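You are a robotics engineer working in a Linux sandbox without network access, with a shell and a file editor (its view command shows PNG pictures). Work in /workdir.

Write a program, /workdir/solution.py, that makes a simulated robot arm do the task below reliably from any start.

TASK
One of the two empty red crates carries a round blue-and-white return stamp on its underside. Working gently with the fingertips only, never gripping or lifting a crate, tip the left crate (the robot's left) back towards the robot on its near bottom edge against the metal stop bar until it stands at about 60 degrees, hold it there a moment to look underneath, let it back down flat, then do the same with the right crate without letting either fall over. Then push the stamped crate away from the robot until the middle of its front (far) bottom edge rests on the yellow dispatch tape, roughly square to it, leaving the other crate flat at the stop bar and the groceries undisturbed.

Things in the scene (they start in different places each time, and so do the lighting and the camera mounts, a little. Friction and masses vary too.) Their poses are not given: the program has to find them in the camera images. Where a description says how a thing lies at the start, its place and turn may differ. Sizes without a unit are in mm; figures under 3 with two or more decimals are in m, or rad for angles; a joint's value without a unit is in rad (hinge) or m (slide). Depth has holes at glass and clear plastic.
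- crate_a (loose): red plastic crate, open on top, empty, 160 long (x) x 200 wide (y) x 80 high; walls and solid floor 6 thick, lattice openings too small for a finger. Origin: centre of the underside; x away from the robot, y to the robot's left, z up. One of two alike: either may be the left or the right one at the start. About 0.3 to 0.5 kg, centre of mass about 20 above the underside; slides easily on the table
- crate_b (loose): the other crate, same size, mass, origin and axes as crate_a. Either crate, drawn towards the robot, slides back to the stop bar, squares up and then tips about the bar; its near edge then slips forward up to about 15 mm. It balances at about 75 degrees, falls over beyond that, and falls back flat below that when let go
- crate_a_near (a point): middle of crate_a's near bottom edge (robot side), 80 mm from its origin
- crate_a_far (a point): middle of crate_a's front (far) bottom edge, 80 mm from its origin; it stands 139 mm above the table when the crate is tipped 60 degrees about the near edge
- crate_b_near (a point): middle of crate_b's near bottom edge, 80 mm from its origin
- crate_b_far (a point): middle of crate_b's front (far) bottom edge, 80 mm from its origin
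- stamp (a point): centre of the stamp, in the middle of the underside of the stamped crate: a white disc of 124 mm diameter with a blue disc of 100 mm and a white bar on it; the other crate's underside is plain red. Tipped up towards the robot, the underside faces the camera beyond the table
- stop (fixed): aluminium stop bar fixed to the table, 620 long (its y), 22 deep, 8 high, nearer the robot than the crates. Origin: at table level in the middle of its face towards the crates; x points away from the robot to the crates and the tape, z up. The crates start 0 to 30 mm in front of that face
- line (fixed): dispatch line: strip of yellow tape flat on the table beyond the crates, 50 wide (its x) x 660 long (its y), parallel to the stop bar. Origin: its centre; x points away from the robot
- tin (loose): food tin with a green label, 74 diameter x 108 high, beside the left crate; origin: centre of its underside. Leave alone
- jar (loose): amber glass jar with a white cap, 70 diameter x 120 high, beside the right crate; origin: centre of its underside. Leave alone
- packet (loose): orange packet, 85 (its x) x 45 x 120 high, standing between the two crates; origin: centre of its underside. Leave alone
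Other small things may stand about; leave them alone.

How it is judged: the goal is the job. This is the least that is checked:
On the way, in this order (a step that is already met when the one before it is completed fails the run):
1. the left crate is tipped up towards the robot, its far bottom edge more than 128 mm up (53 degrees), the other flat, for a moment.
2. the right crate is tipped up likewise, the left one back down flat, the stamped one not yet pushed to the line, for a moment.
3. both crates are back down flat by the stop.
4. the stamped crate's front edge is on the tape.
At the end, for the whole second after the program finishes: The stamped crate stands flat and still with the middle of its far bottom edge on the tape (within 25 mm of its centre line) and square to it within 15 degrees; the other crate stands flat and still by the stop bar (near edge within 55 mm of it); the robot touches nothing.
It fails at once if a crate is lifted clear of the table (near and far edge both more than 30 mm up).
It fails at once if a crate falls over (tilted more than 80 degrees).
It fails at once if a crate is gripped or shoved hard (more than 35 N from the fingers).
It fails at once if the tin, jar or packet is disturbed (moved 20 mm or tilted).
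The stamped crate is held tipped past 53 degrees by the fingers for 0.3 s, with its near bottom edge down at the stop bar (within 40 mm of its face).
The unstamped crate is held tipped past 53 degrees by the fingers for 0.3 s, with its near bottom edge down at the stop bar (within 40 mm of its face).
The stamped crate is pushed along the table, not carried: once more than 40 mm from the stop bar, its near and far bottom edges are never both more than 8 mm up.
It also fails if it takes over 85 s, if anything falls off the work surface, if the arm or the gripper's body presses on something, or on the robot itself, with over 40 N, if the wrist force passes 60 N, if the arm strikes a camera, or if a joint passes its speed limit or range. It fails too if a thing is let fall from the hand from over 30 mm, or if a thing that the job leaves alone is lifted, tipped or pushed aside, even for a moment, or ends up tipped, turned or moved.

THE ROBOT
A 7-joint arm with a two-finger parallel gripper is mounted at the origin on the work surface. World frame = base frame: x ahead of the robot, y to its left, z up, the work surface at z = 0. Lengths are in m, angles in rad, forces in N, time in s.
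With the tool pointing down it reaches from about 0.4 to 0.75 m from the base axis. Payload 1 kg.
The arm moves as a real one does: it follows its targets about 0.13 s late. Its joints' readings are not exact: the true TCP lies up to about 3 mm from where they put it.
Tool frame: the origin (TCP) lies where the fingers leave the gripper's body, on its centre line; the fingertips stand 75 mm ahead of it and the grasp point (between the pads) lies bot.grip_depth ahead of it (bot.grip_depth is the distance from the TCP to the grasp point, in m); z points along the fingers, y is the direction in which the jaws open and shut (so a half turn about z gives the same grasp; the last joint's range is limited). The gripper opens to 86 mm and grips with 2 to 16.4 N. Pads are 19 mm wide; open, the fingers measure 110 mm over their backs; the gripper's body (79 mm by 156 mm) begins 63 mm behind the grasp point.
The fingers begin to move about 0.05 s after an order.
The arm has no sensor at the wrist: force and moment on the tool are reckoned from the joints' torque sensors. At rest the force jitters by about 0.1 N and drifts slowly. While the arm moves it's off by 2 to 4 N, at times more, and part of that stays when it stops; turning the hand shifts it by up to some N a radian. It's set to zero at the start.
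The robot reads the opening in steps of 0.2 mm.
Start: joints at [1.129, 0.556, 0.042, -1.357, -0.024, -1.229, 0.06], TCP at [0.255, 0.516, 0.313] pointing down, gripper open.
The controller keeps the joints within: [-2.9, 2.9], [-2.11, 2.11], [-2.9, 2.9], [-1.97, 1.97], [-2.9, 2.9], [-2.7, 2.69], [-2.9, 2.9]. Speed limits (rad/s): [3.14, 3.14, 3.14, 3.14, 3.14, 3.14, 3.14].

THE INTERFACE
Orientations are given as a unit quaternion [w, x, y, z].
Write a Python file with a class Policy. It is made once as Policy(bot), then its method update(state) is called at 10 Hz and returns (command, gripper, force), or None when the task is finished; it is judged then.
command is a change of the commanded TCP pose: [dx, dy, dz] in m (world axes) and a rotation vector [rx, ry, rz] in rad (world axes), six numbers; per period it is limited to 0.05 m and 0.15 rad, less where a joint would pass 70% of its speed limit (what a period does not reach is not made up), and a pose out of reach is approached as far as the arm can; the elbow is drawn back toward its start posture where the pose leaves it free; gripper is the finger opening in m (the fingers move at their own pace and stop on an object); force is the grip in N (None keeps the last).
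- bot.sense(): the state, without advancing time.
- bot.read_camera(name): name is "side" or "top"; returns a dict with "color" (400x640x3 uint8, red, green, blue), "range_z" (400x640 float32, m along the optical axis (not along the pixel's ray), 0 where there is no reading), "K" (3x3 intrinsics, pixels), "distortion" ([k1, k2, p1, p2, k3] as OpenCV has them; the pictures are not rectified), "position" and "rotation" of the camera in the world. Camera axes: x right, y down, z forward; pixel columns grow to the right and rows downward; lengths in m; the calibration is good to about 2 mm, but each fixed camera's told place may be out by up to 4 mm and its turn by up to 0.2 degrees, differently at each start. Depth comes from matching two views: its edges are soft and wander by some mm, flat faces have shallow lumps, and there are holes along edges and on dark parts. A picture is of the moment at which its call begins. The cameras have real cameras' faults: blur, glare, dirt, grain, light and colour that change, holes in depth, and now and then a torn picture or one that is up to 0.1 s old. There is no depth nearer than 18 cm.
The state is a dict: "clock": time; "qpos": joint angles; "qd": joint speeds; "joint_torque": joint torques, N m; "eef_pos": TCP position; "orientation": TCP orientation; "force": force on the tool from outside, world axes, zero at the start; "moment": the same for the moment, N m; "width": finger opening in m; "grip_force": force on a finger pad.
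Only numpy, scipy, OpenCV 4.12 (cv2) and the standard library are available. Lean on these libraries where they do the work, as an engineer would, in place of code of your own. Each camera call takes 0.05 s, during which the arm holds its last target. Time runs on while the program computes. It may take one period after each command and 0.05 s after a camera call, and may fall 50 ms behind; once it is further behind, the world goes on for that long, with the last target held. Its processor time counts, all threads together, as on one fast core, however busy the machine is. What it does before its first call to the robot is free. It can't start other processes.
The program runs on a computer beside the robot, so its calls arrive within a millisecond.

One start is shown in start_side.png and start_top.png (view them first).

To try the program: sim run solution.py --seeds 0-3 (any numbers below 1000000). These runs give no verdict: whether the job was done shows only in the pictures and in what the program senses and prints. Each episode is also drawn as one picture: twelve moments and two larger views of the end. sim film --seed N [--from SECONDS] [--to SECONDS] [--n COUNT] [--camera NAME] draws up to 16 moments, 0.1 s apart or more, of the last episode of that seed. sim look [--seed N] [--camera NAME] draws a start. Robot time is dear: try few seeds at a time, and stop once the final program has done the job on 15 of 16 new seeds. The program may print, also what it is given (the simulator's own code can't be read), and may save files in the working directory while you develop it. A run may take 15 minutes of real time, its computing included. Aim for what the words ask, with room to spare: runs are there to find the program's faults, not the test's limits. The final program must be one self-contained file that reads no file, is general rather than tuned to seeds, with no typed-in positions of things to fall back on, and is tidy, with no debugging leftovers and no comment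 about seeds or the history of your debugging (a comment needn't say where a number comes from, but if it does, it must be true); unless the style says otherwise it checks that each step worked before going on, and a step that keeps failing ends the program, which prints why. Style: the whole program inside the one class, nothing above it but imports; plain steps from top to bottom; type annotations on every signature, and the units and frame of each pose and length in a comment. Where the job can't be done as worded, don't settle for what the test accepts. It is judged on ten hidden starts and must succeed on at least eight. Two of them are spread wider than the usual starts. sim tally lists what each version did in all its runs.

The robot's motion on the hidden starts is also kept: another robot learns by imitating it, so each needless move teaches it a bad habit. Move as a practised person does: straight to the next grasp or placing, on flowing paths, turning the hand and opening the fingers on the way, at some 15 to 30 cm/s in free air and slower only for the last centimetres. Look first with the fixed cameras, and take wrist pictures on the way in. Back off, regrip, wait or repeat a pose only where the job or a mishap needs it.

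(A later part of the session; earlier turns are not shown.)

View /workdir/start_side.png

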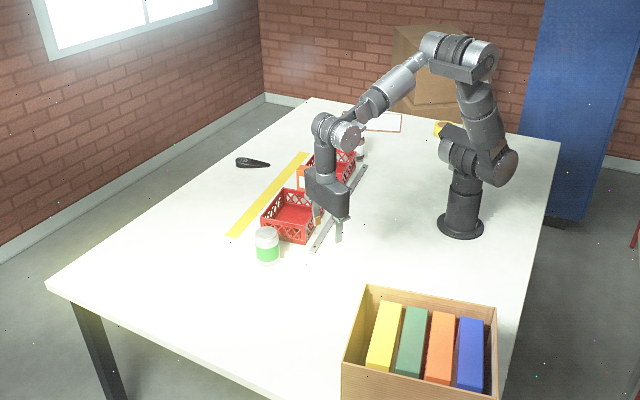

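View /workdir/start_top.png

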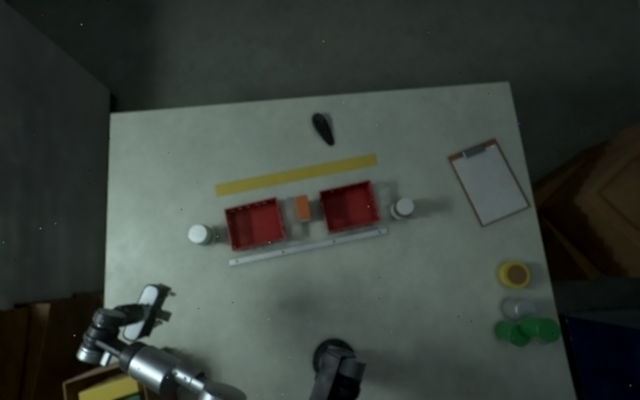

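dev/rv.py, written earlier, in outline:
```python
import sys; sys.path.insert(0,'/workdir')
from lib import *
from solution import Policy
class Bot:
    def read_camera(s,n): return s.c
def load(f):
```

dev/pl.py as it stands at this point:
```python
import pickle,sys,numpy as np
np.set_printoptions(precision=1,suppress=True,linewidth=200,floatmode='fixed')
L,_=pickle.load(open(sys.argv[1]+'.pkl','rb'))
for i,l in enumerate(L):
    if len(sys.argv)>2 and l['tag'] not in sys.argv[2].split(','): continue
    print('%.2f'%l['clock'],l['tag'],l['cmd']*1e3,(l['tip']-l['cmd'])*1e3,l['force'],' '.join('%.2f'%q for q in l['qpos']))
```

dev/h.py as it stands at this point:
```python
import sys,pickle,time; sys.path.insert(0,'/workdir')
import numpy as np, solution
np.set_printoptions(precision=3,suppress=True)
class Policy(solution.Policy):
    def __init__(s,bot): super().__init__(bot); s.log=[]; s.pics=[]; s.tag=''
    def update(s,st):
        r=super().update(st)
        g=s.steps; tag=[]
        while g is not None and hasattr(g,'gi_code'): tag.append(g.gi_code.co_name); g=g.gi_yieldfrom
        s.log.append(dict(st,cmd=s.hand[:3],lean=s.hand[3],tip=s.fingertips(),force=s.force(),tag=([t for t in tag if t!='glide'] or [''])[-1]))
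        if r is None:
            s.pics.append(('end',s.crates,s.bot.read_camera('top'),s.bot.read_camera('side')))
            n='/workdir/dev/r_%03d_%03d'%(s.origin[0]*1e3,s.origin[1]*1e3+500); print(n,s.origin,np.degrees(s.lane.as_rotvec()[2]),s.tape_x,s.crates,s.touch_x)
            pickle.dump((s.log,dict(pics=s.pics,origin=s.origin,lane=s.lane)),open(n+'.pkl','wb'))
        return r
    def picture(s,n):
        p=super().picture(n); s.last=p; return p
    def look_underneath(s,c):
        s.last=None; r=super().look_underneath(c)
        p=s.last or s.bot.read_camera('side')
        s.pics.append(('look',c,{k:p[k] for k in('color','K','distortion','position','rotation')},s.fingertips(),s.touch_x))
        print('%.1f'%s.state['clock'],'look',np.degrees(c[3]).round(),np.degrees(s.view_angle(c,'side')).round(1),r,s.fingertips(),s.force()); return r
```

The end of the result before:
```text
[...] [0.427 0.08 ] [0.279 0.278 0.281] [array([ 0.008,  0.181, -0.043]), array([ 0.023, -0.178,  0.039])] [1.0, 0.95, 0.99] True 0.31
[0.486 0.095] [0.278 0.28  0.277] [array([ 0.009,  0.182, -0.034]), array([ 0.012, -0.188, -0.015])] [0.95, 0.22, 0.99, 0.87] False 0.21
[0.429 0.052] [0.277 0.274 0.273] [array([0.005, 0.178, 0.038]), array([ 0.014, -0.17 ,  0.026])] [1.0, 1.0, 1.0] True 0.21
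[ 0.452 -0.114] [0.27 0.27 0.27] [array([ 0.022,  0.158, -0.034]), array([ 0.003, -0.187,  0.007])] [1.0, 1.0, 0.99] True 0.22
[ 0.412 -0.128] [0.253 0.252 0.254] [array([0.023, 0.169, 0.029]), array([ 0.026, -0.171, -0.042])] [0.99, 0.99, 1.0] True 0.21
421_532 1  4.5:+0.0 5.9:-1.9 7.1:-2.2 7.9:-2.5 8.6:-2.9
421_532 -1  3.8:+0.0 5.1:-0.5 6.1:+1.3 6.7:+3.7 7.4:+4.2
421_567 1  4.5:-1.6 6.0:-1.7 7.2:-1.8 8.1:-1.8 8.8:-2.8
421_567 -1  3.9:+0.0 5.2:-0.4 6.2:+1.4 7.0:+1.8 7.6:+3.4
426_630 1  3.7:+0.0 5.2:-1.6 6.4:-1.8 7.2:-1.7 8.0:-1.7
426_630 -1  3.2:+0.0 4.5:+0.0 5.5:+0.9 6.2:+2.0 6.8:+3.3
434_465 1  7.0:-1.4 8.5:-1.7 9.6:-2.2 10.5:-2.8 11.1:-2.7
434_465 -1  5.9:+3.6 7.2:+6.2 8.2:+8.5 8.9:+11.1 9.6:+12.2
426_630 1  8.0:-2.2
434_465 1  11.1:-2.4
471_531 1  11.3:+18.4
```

```bash
cd /workdir; sed -i "s/,r,s.fingertips()/,round(r,1),s.fingertips()/" dev/h.py; sim run dev/h.py --seeds 22-25; cd dev; python3 rv.py r_*.pkl; cat > tr.py <<'E'
from rv import *
T=[]
for f in sys.argv[1:]:
    p,L,_=load(f); im=np.full((400,800,3),255,np.uint8); P=lambda x,z:(int((x+.02)*2200),int(390-z*2000))
    cv2.rectangle(im,P(.154,0),P(.16,.08),(0,0,255),-1); cv2.rectangle(im,P(.1445,0),P(.1695,.08),(180,180,255),1)
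    for a,b in zip(L,L[1:]):
        col=(255,0,0) if a['tip'][1]>0 else (0,150,0)
        cv2.line(im,P(*a['tip'][::2]),P(*b['tip'][::2]),col,1); cv2.circle(im,P(*a['tip'][::2]),2,col)
    q=np.array([l['qpos'] for l in L]); print(f,'q3',q[:,2].min().round(2),q[:,2].max().round(2),'q4',q[:,3].min().round(2),q[:,3].max().round(2),'minz over packet',min(l['tip'][2] for l in L if abs(l['tip'][1])<.11).round(3),'dt',np.sort(np.diff([l['clock'] for l in L]))[-6:])
    T.append(im)
T+=[T[0]*0]*(len(T)%2)
cv2.imwrite('s.png',np.vstack([np.hstack(T[i:i+2]) for i in range(0,len(T),2)]))
E
python3 tr.py r_*.pkl
```

View /workdir/dev/t.png

View /workdir/dev/s.png

```text
seed 22: ran (36.98 s, 0.33 s of it while the program computed)
  peaks (forces smoothed over 0.04 s; joint_speed as a share of its limit): {'wrist_N': 17.32, 'joint_speed': 0.25}
  printed:
    8.4 look -61.0 -34.9 0.0 [0.06  0.155 0.163] [ 0.942 -0.81   8.031]
    No camera has seen an underside: tilting the left crate forward as well.
    17.0 look 66.0 9.4 -2.0 [0.25  0.158 0.04 ] [-1.744  1.095  1.519]
    27.8 look -61.0 -29.8 0.0 [ 0.061 -0.187  0.163] [2.692 1.555 6.803]
    Done: the right crate has the stamp and is on the tape.
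    /workdir/dev/r_451_386 [ 0.451 -0.114  0.   ] 1.9947154688017923 0.2697444117705283 [array([0.003, 0.152, 0.016, 0.   ]), array([ 0.111, -0.185, -0.006,  0.   ])] 0.003178050414431005
seed 23: ran (36.23 s, 0.33 s of it while the program computed)
  peaks (forces smoothed over 0.04 s; joint_speed as a share of its limit): {'wrist_N': 17.45, 'joint_speed': 0.26}
  printed:
    7.7 look -61.0 -46.6 0.0 [0.059 0.179 0.163] [ 4.918 -1.686  8.098]
    17.8 look -61.0 -39.0 0.0 [ 0.06  -0.191  0.163] [3.411 1.436 7.949]
    No camera has seen an underside: tilting the right crate forward as well.
    26.4 look 59.0 9.1 11.9 [ 0.246 -0.189  0.049] [-2.329 -0.106  1.372]
    Done: the right crate has the stamp and is on the tape.
    /workdir/dev/r_485_596 [0.486 0.097 0.   ] -5.617233424122045 0.27752922333423913 [array([0.001, 0.179, 0.02 , 0.   ]), array([ 0.126, -0.187, -0.013,  0.   ])] 0.003921615067295964
seed 24: ran (36.02 s, 0.32 s of it while the program computed)
  peaks (forces smoothed over 0.04 s; joint_speed as a share of its limit): {'wrist_N': 17.99, 'joint_speed': 0.22}
  printed:
    7.4 look -61.0 -39.8 0.0 [0.061 0.178 0.163] [ 4.628 -3.236  7.711]
    No camera has seen an underside: tilting the left crate forward as well.
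    16.0 look 63.0 9.4 -2.2 [0.251 0.178 0.044] [-1.208 -0.949  0.143]
    26.9 look -61.0 -33.5 0.0 [ 0.062 -0.171  0.163] [4.007 0.064 7.615]
    Done: the right crate has the stamp and is on the tape.
    /workdir/dev/r_426_551 [0.426 0.052 0.   ] 0.11541749585506031 0.2765352071686443 [array([-0.001,  0.192, -0.019,  0.   ]), array([ 0.124, -0.161, -0.006,  0.   ])] 0.005623879309728658
seed 25: ran (38.56 s, 0.31 s of it while the program computed)
  peaks (forces smoothed over 0.04 s; joint_speed as a share of its limit): {'wrist_N': 18.64, 'joint_speed': 0.18}
  printed:
    8.4 look -61.0 -37.0 0.0 [0.059 0.167 0.163] [ 2.819 -1.109  7.796]
    No camera has seen an underside: tilting the left crate forward as well.
    17.0 look 64.0 9.2 10.6 [0.249 0.169 0.042] [-2.281 -0.139  0.461]
    28.3 look -61.0 -31.6 0.0 [ 0.059 -0.171  0.163] [2.135 1.519 7.026]
    Done: the left crate has the stamp and is on the tape.
    /workdir/dev/r_412_371 [ 0.412 -0.129  0.   ] -1.7107404018379049 0.2530412702751626 [array([ 0.092,  0.177, -0.01 ,  0.   ]), array([-0.001, -0.18 ,  0.006,  0.   ])] 0.0026039210673204916
seed 22 drawn, picture: /workdir/pics/film_39_22.png
seed 23 drawn, picture: /workdir/pics/film_39_23.png
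seed 24 drawn, picture: /workdir/pics/film_39_24.png
seed 25 drawn, picture: /workdir/pics/film_39_25.png
4 run
r_412_371.pkl
  look -61.0 -> -61.7 [0.001 0.003] 0.79
  look 64.0 -> 63.4 [ 0.004 -0.008] 0.62
  look -61.0 -> -61.4 [-0.001 -0.006] 0.92
  end top [ 0.096  0.177 -0.022] 0.44
  end side [ 0.092  0.177 -0.01 ] 0.64
  end top [-0.001 -0.18   0.001] 0.99
  end side [ 0.002 -0.18  -0.015] 0.55
r_426_551.pkl
  look -61.0 -> -61.9 [ 0.007 -0.003] 0.9
  look 63.0 -> 62.4 [ 0.003 -0.   ] 0.64
  look -61.0 -> -61.0 [ 0.006 -0.007] 0.85
  end top [ 0.005  0.191 -0.014] 0.94
  end side [ 0.01   0.179 -0.006] 0.7
  end top [ 0.126 -0.163  0.006] 0.55
  end side [ 0.123 -0.171 -0.009] 0.81
r_451_386.pkl
  look -61.0 -> -60.8 [-0.001 -0.005] 0.7
  look 66.0 -> 66.9 [-0.005 -0.005] 0.81
  look -61.0 -> -61.2 [0.    0.005] 0.94
  end top [-0.     0.156 -0.003] 0.76
  end side [ 0.002  0.154 -0.   ] 0.85
  end top [ 0.109 -0.186  0.001] 0.62
  end side [ 0.109 -0.182 -0.008] 0.74
r_485_596.pkl
  look -61.0 -> -60.9 [ 0.    -0.006] 0.9
  look -61.0 -> -61.2 [0.003 0.   ] 0.97
  look 59.0 -> 59.9 [-0.003 -0.003] 0.6
  end top [0.002 0.181 0.004] 0.96
  end side [ 0.003  0.178 -0.001] 0.95
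  end top [ 0.125 -0.187 -0.008] 0.49
  end side [ 0.12  -0.184 -0.006] 0.84
r_412_371.pkl q3 -0.16 0.13 q4 -1.7 -0.98 minz over packet 0.151 dt [0.15  0.15  0.15  0.15  0.15  0.508]
r_426_551.pkl q3 -0.09 0.2 q4 -1.61 -0.84 minz over packet 0.152 dt [0.15  0.15  0.15  0.15  0.15  0.517]
r_451_386.pkl q3 -0.13 0.21 q4 -1.5 -0.73 minz over packet 0.15 dt [0.15  0.15  0.15  0.15  0.2   0.525]
r_485_596.pkl q3 -0.06 0.22 q4 -1.51 -0.62 minz over packet 0.151 dt [0.15  0.15  0.15  0.15  0.15  0.533]
```

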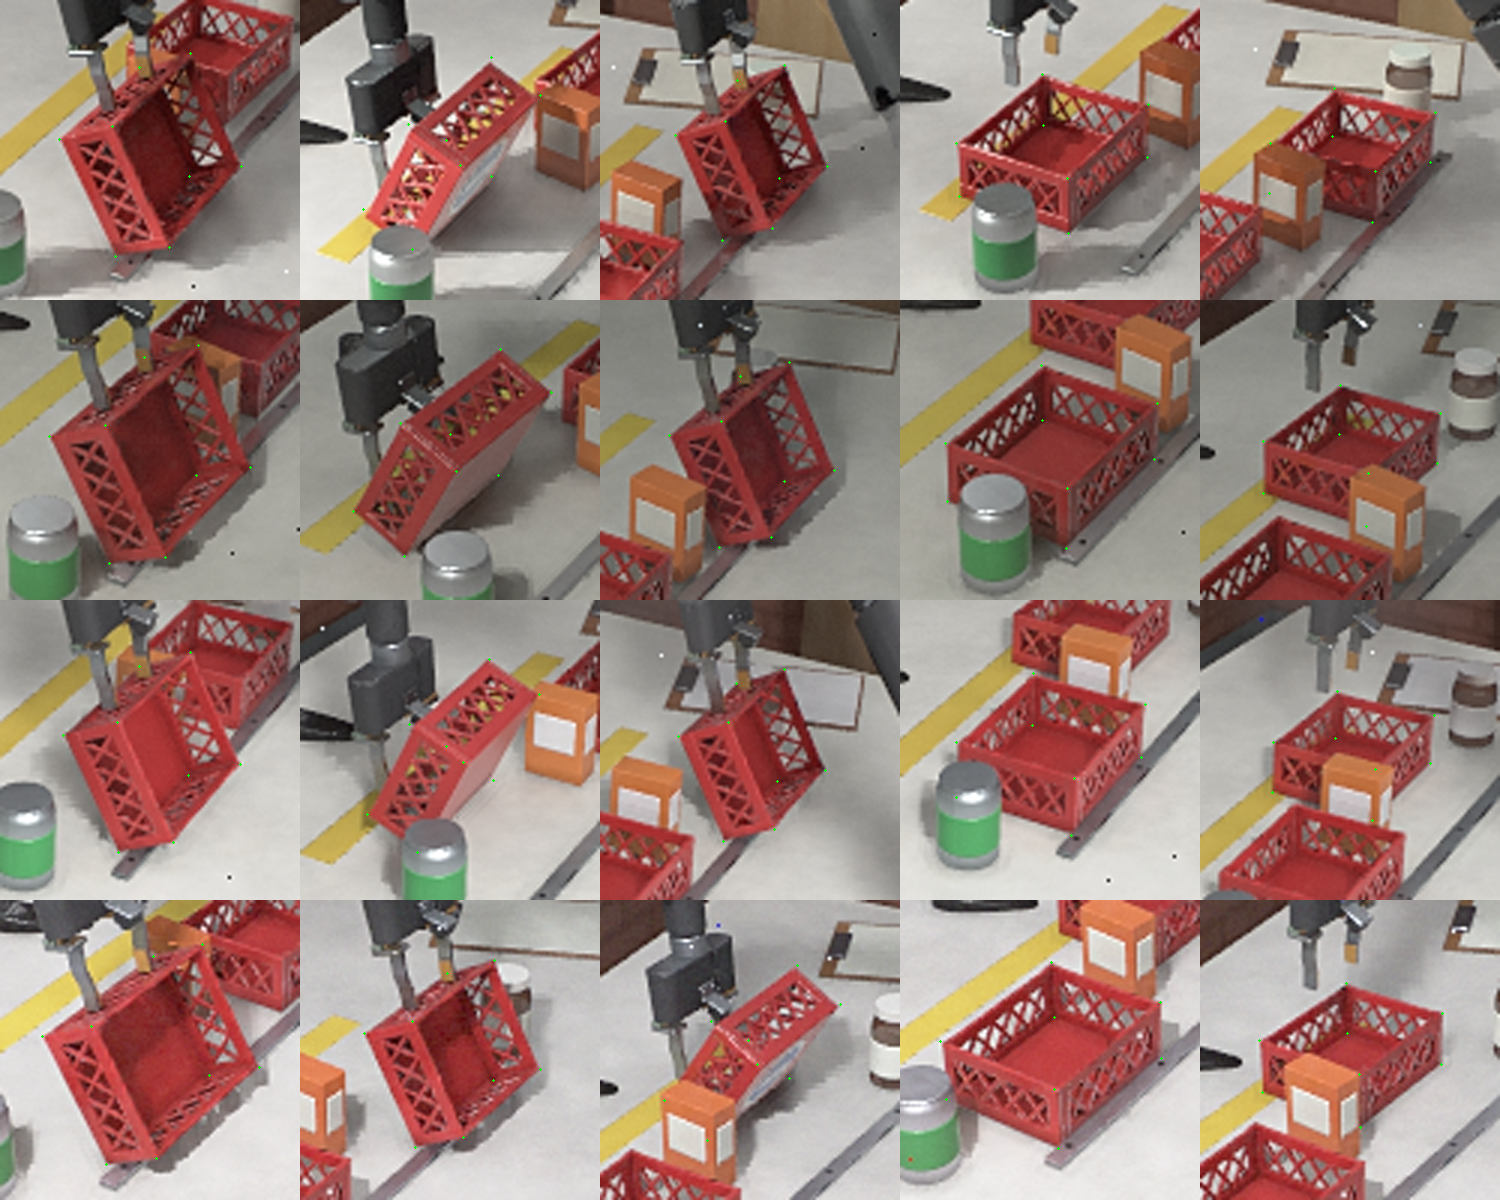

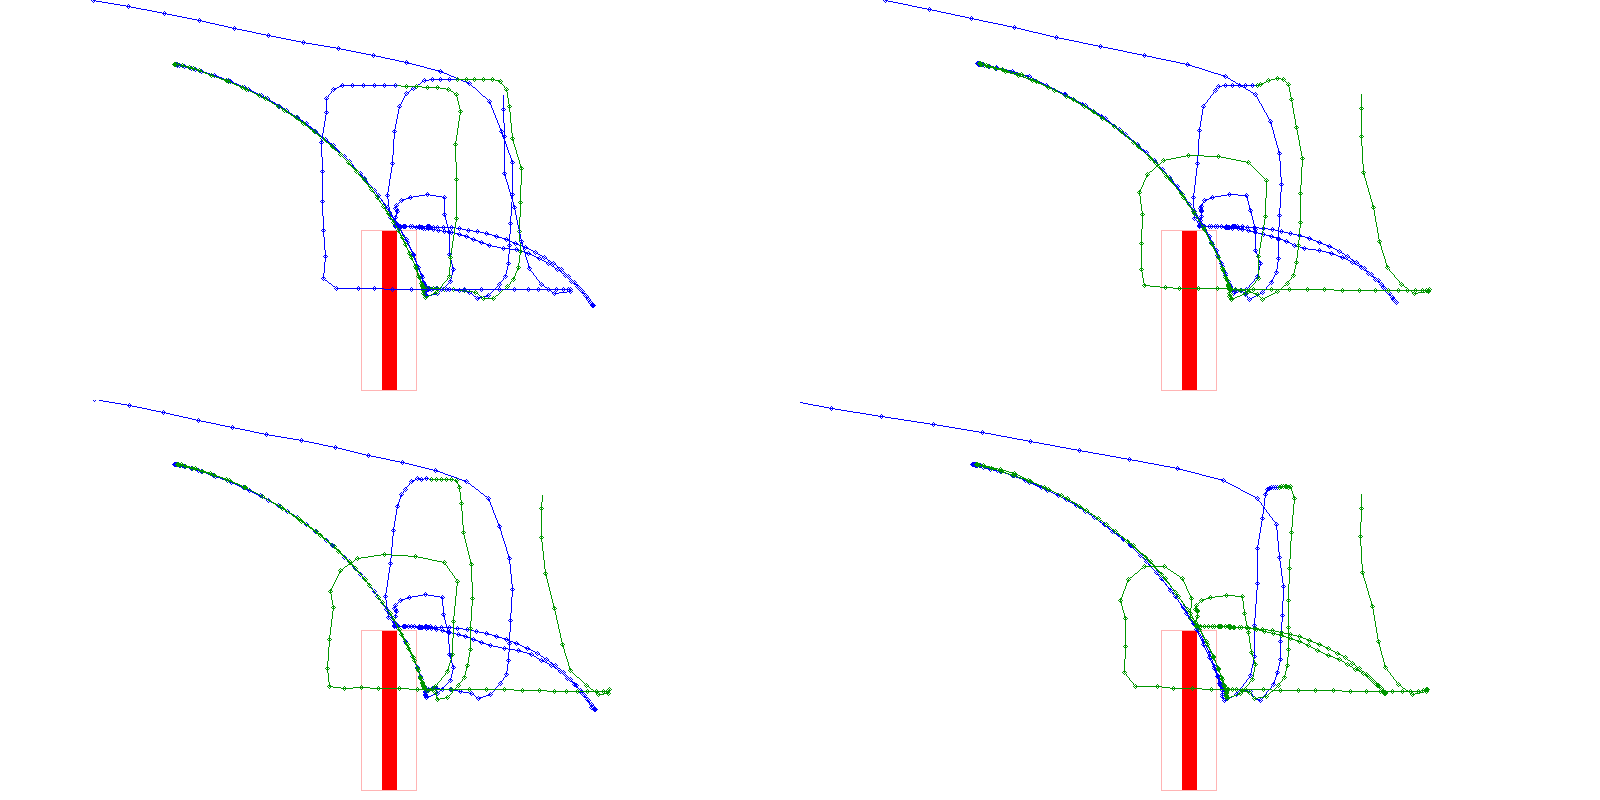

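```bash
cd /workdir; sim film --seed 24 --from 17.3 --to 19.7 --n 16; cd dev; python3 pl.py r_426_551 swing_forward | cut -c1-85
```

```text
picture: /workdir/pics/part_1_24.png
12.17 swing_forward [162.8 178.6  79.5] [-1.1 -0.1  2.5] [-1.7  0.5  8.2] 0.34 0.87 0
12.27 swing_forward [165.6 178.6  79.5] [-3.9 -0.1  2.4] [-2.1  0.1 11.1] 0.34 0.87 0
12.37 swing_forward [169.3 178.6  79.5] [-7.6 -0.1  2.5] [-1.6  0.3 10.3] 0.34 0.87 0
12.47 swing_forward [173.1 178.6  79.5] [-11.3  -0.1   2.4] [-3.5 -0.1 10.6] 0.34 0.8
12.57 swing_forward [175.8 178.6  79.5] [-11.8  -0.1   2.4] [-4.0 -1.0 10.0] 0.34 0.8
12.67 swing_forward [176.8 178.6  79.5] [-8.0 -0.1  2.3] [-3.5  0.8  9.1] 0.33 0.89 0
12.77 swing_forward [176.8 178.6  78.8] [-5.2 -0.2  2.9] [-2.8 -0.5  8.0] 0.33 0.89 0
12.87 swing_forward [176.8 178.6  77.2] [-3.6 -0.2  4.2] [-3.3 -0.3  8.7] 0.33 0.90 0
12.97 swing_forward [176.8 178.6  76.4] [-2.9 -0.2  5.0] [-3.4 -0.2 10.1] 0.33 0.90 0
13.07 swing_forward [177.1 178.6  76.1] [-2.8 -0.2  5.1] [-3.3 -0.4 11.9] 0.33 0.90 0
13.17 swing_forward [178.1 178.6  75.9] [-3.5 -0.2  5.3] [-3.6 -0.1 13.4] 0.33 0.90 0
13.27 swing_forward [179.7 178.6  75.8] [-4.3 -0.1  5.3] [-2.2 -0.1 13.9] 0.33 0.90 0
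13.37 swing_forward [181.9 178.6  75.6] [-5.0 -0.1  5.4] [-2.7  0.1 14.1] 0.33 0.90 0
13.47 swing_forward [184.6 178.6  75.3] [-5.4 -0.2  5.3] [-3.1  0.2 12.2] 0.33 0.90 0
13.57 swing_forward [187.9 178.6  74.8] [-6.7 -0.2  5.4] [-2.9  0.4 11.0] 0.33 0.91 0
13.67 swing_forward [191.6 178.6  74.1] [-7.6 -0.2  5.6] [-1.6 -0.7 10.9] 0.32 0.91 0
13.77 swing_forward [195.8 178.6  74.0] [-8.6 -0.2  4.9] [-0.8  0.5 11.2] 0.32 0.92 0
13.87 swing_forward [200.3 178.6  74.0] [-9.4 -0.2  3.8] [-1.3 -0.6 10.5] 0.32 0.93 0
13.97 swing_forward [205.0 178.6  73.8] [-10.7  -0.2   2.9] [-1.4  1.3  8.4] 0.32 0.9
14.07 swing_forward [209.8 178.6  73.1] [-12.2  -0.2   2.5] [-0.8  0.4  5.7] 0.31 0.9
14.17 swing_forward [214.7 178.6  72.1] [-13.6  -0.2   2.1] [-1.3  0.3  4.1] 0.31 0.9
14.27 swing_forward [219.5 178.6  70.5] [-14.7  -0.2   2.0] [-1.4  0.1  1.0] 0.31 0.9
14.37 swing_forward [224.1 178.6  68.4] [-14.7  -0.0   2.2] [-3.5  0.9  2.4] 0.30 0.9
14.47 swing_forward [228.5 178.6  66.0] [-12.6   0.3   3.6] [-2.4  0.5  2.2] 0.30 1.0
14.57 swing_forward [232.6 178.6  63.5] [-10.9   0.0   4.9] [-2.5 -0.8  1.1] 0.29 1.0
14.67 swing_forward [236.3 178.6  60.7] [-9.7 -0.2  5.4] [-1.4  1.2 -0.2] 0.29 1.02 0
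14.77 swing_forward [239.6 178.6  57.7] [-8.6 -0.4  5.8] [-2.0  0.9  0.8] 0.28 1.03 0
14.87 swing_forward [242.5 178.6  54.8] [-7.4 -0.6  6.2] [-1.7  0.1  2.0] 0.28 1.04 0
14.97 swing_forward [245.0 178.6  52.1] [-6.4 -0.7  6.1] [-1.1  0.1  0.4] 0.28 1.06 0
15.07 swing_forward [247.0 178.6  49.7] [-5.4 -0.7  5.6] [-1.3  1.0  0.6] 0.28 1.07 0
15.17 swing_forward [248.6 178.6  47.5] [-4.5 -0.8  5.1] [-0.3  1.2  0.7] 0.28 1.07 0
15.27 swing_forward [249.8 178.6  45.7] [-3.6 -0.8  4.5] [-0.5  1.4  1.1] 0.28 1.08 0
15.37 swing_forward [250.7 178.6  44.4] [-2.7 -0.7  3.7] [-2.3 -0.6  0.1] 0.28 1.09 0
15.47 swing_forward [251.2 178.6  43.6] [-1.9 -0.7  2.7] [-1.5  0.4 -0.0] 0.27 1.09 0
15.57 swing_forward [251.4 178.6  43.3] [-1.2 -0.7  1.6] [-1.3  0.4  0.5] 0.27 1.10 0
15.67 swing_forward [251.4 178.6  43.3] [-0.6 -0.7  0.7] [-0.9  0.1  0.3] 0.27 1.10 0
15.77 swing_forward [251.4 178.6  43.3] [-0.4 -0.7  0.4] [-0.7 -0.8 -0.1] 0.27 1.10 0
15.87 swing_forward [251.4 178.6  43.3] [-0.3 -0.6  0.5] [-1.4 -0.9 -0.1] 0.27 1.10 0
15.97 swing_forward [251.4 178.6  43.3] [-0.3 -0.6  0.5] [-1.2 -0.9  0.1] 0.27 1.10 0
16.12 swing_forward [251.2 178.6  43.6] [-0.1 -0.6  0.2] [-1.0 -1.0  0.2] 0.27 1.10 0
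16.22 swing_forward [250.7 178.6  44.4] [ 0.4 -0.6 -0.6] [-1.0 -1.2  0.1] 0.27 1.10 0
16.32 swing_forward [249.8 178.6  45.7] [ 1.3 -0.6 -1.9] [-1.1 -1.3  0.0] 0.27 1.10 0
16.42 swing_forward [248.6 178.6  47.5] [ 2.5 -0.6 -3.7] [-1.0 -1.1  0.1] 0.27 1.10 0
16.52 swing_forward [247.0 178.6  49.7] [ 3.9 -0.6 -6.1] [-0.0 -0.9  0.5] 0.27 1.10 0
16.62 swing_forward [245.0 178.6  52.1] [ 4.8 -0.8 -7.1] [ 1.4  0.4 -0.1] 0.27 1.10 0
16.72 swing_forward [242.5 178.6  54.8] [ 4.9 -0.6 -6.3] [-0.1 -1.1  0.9] 0.27 1.09 0
16.82 swing_forward [239.6 178.6  57.7] [ 5.7 -0.7 -6.4] [1.1 0.7 0.1] 0.27 1.08 0.20
16.92 swing_forward [236.3 178.6  60.7] [ 6.5 -0.8 -6.2] [-0.4  1.5  0.7] 0.27 1.07 0
17.02 swing_forward [232.6 178.6  63.5] [ 7.3 -0.8 -5.9] [0.8 1.0 1.2] 0.28 1.06 0.19
17.12 swing_forward [228.5 178.6  66.0] [ 8.0 -0.7 -5.3] [ 1.1  0.6 -0.0] 0.28 1.05 0
17.22 swing_forward [224.1 178.6  68.4] [ 8.9 -0.8 -4.7] [0.8 0.4 0.9] 0.28 1.03 0.19
17.32 swing_forward [219.5 178.6  70.5] [ 9.6 -0.7 -3.9] [-1.2  0.1  2.1] 0.28 1.02 0
17.42 swing_forward [214.7 178.6  72.1] [10.3 -0.7 -2.8] [ 0.6 -1.2  2.8] 0.29 1.01 0
17.52 swing_forward [209.8 178.6  73.1] [10.9 -0.7 -1.4] [0.4 0.5 3.5] 0.29 1.00 0.17
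17.62 swing_forward [205.0 178.6  73.8] [11.2 -0.7  0.0] [0.1 0.6 3.5] 0.29 0.98 0.17
17.72 swing_forward [200.3 178.6  74.0] [11.4 -0.7  1.7] [0.3 0.5 6.0] 0.30 0.97 0.16
17.82 swing_forward [195.8 178.6  74.0] [11.5 -0.7  3.3] [0.5 0.3 7.3] 0.30 0.96 0.16
17.92 swing_forward [191.6 178.6  74.1] [11.3 -0.7  4.4] [ 0.5 -1.3  9.7] 0.30 0.95 0
18.02 swing_forward [187.9 178.6  74.4] [11.0 -0.7  5.1] [-0.2  0.7 11.1] 0.31 0.94 0
18.12 swing_forward [184.6 178.6  74.5] [10.1 -0.7  5.7] [-0.6  1.3 12.2] 0.31 0.93 0
18.22 swing_forward [181.9 178.6  74.6] [ 8.7 -0.7  6.3] [-1.0  1.2 12.3] 0.31 0.92 0
18.32 swing_forward [179.7 178.6  74.5] [ 7.1 -0.7  6.7] [-0.8  0.6 13.5] 0.31 0.92 0
18.42 swing_forward [178.1 178.6  74.4] [ 5.5 -0.6  7.0] [-1.6  0.0 14.4] 0.32 0.91 0
18.52 swing_forward [177.1 178.6  74.4] [ 3.8 -0.6  7.2] [-1.7  0.6 15.1] 0.32 0.91 0
18.62 swing_forward [176.8 178.6  74.3] [ 2.2 -0.6  7.2] [-1.4  1.3 15.3] 0.32 0.90 0
18.72 swing_forward [176.8 178.6  75.4] [ 1.0 -0.6  6.1] [-1.0 -0.4 16.0] 0.32 0.90 0
18.82 swing_forward [176.8 178.6  77.5] [ 0.5 -0.6  4.0] [-1.1 -0.7 14.9] 0.32 0.90 0
18.92 swing_forward [176.8 178.6  78.6] [ 0.2 -0.6  3.0] [-1.1 -1.1 13.2] 0.32 0.90 0
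19.02 swing_forward [175.8 178.6  78.6] [ 1.0 -0.6  3.1] [-1.0 -1.3 10.0] 0.32 0.90 0
19.12 swing_forward [173.1 178.6  78.6] [ 3.7 -0.6  3.1] [-0.1 -0.8  8.2] 0.32 0.90 0
19.22 swing_forward [169.3 178.6  78.6] [ 7.4 -0.6  3.2] [ 1.8 -0.3  6.7] 0.32 0.90 0
19.32 swing_forward [165.6 178.6  78.6] [11.0 -0.6  3.3] [ 4.0 -1.0  5.0] 0.32 0.89 0
19.42 swing_forward [162.8 178.6  78.6] [10.9 -1.2  3.2] [1.9 0.5 4.1] 0.32 0.89 0.12
19.52 swing_forward [162.8 178.6  78.6] [ 7.2 -1.2  3.2] [2.5 0.3 3.5] 0.33 0.88 0.12
19.62 swing_forward [162.8 178.6  78.6] [ 4.0 -1.0  3.3] [ 3.2 -0.1  4.0] 0.33 0.88 0
```

View /workdir/pics/part_1_24.png

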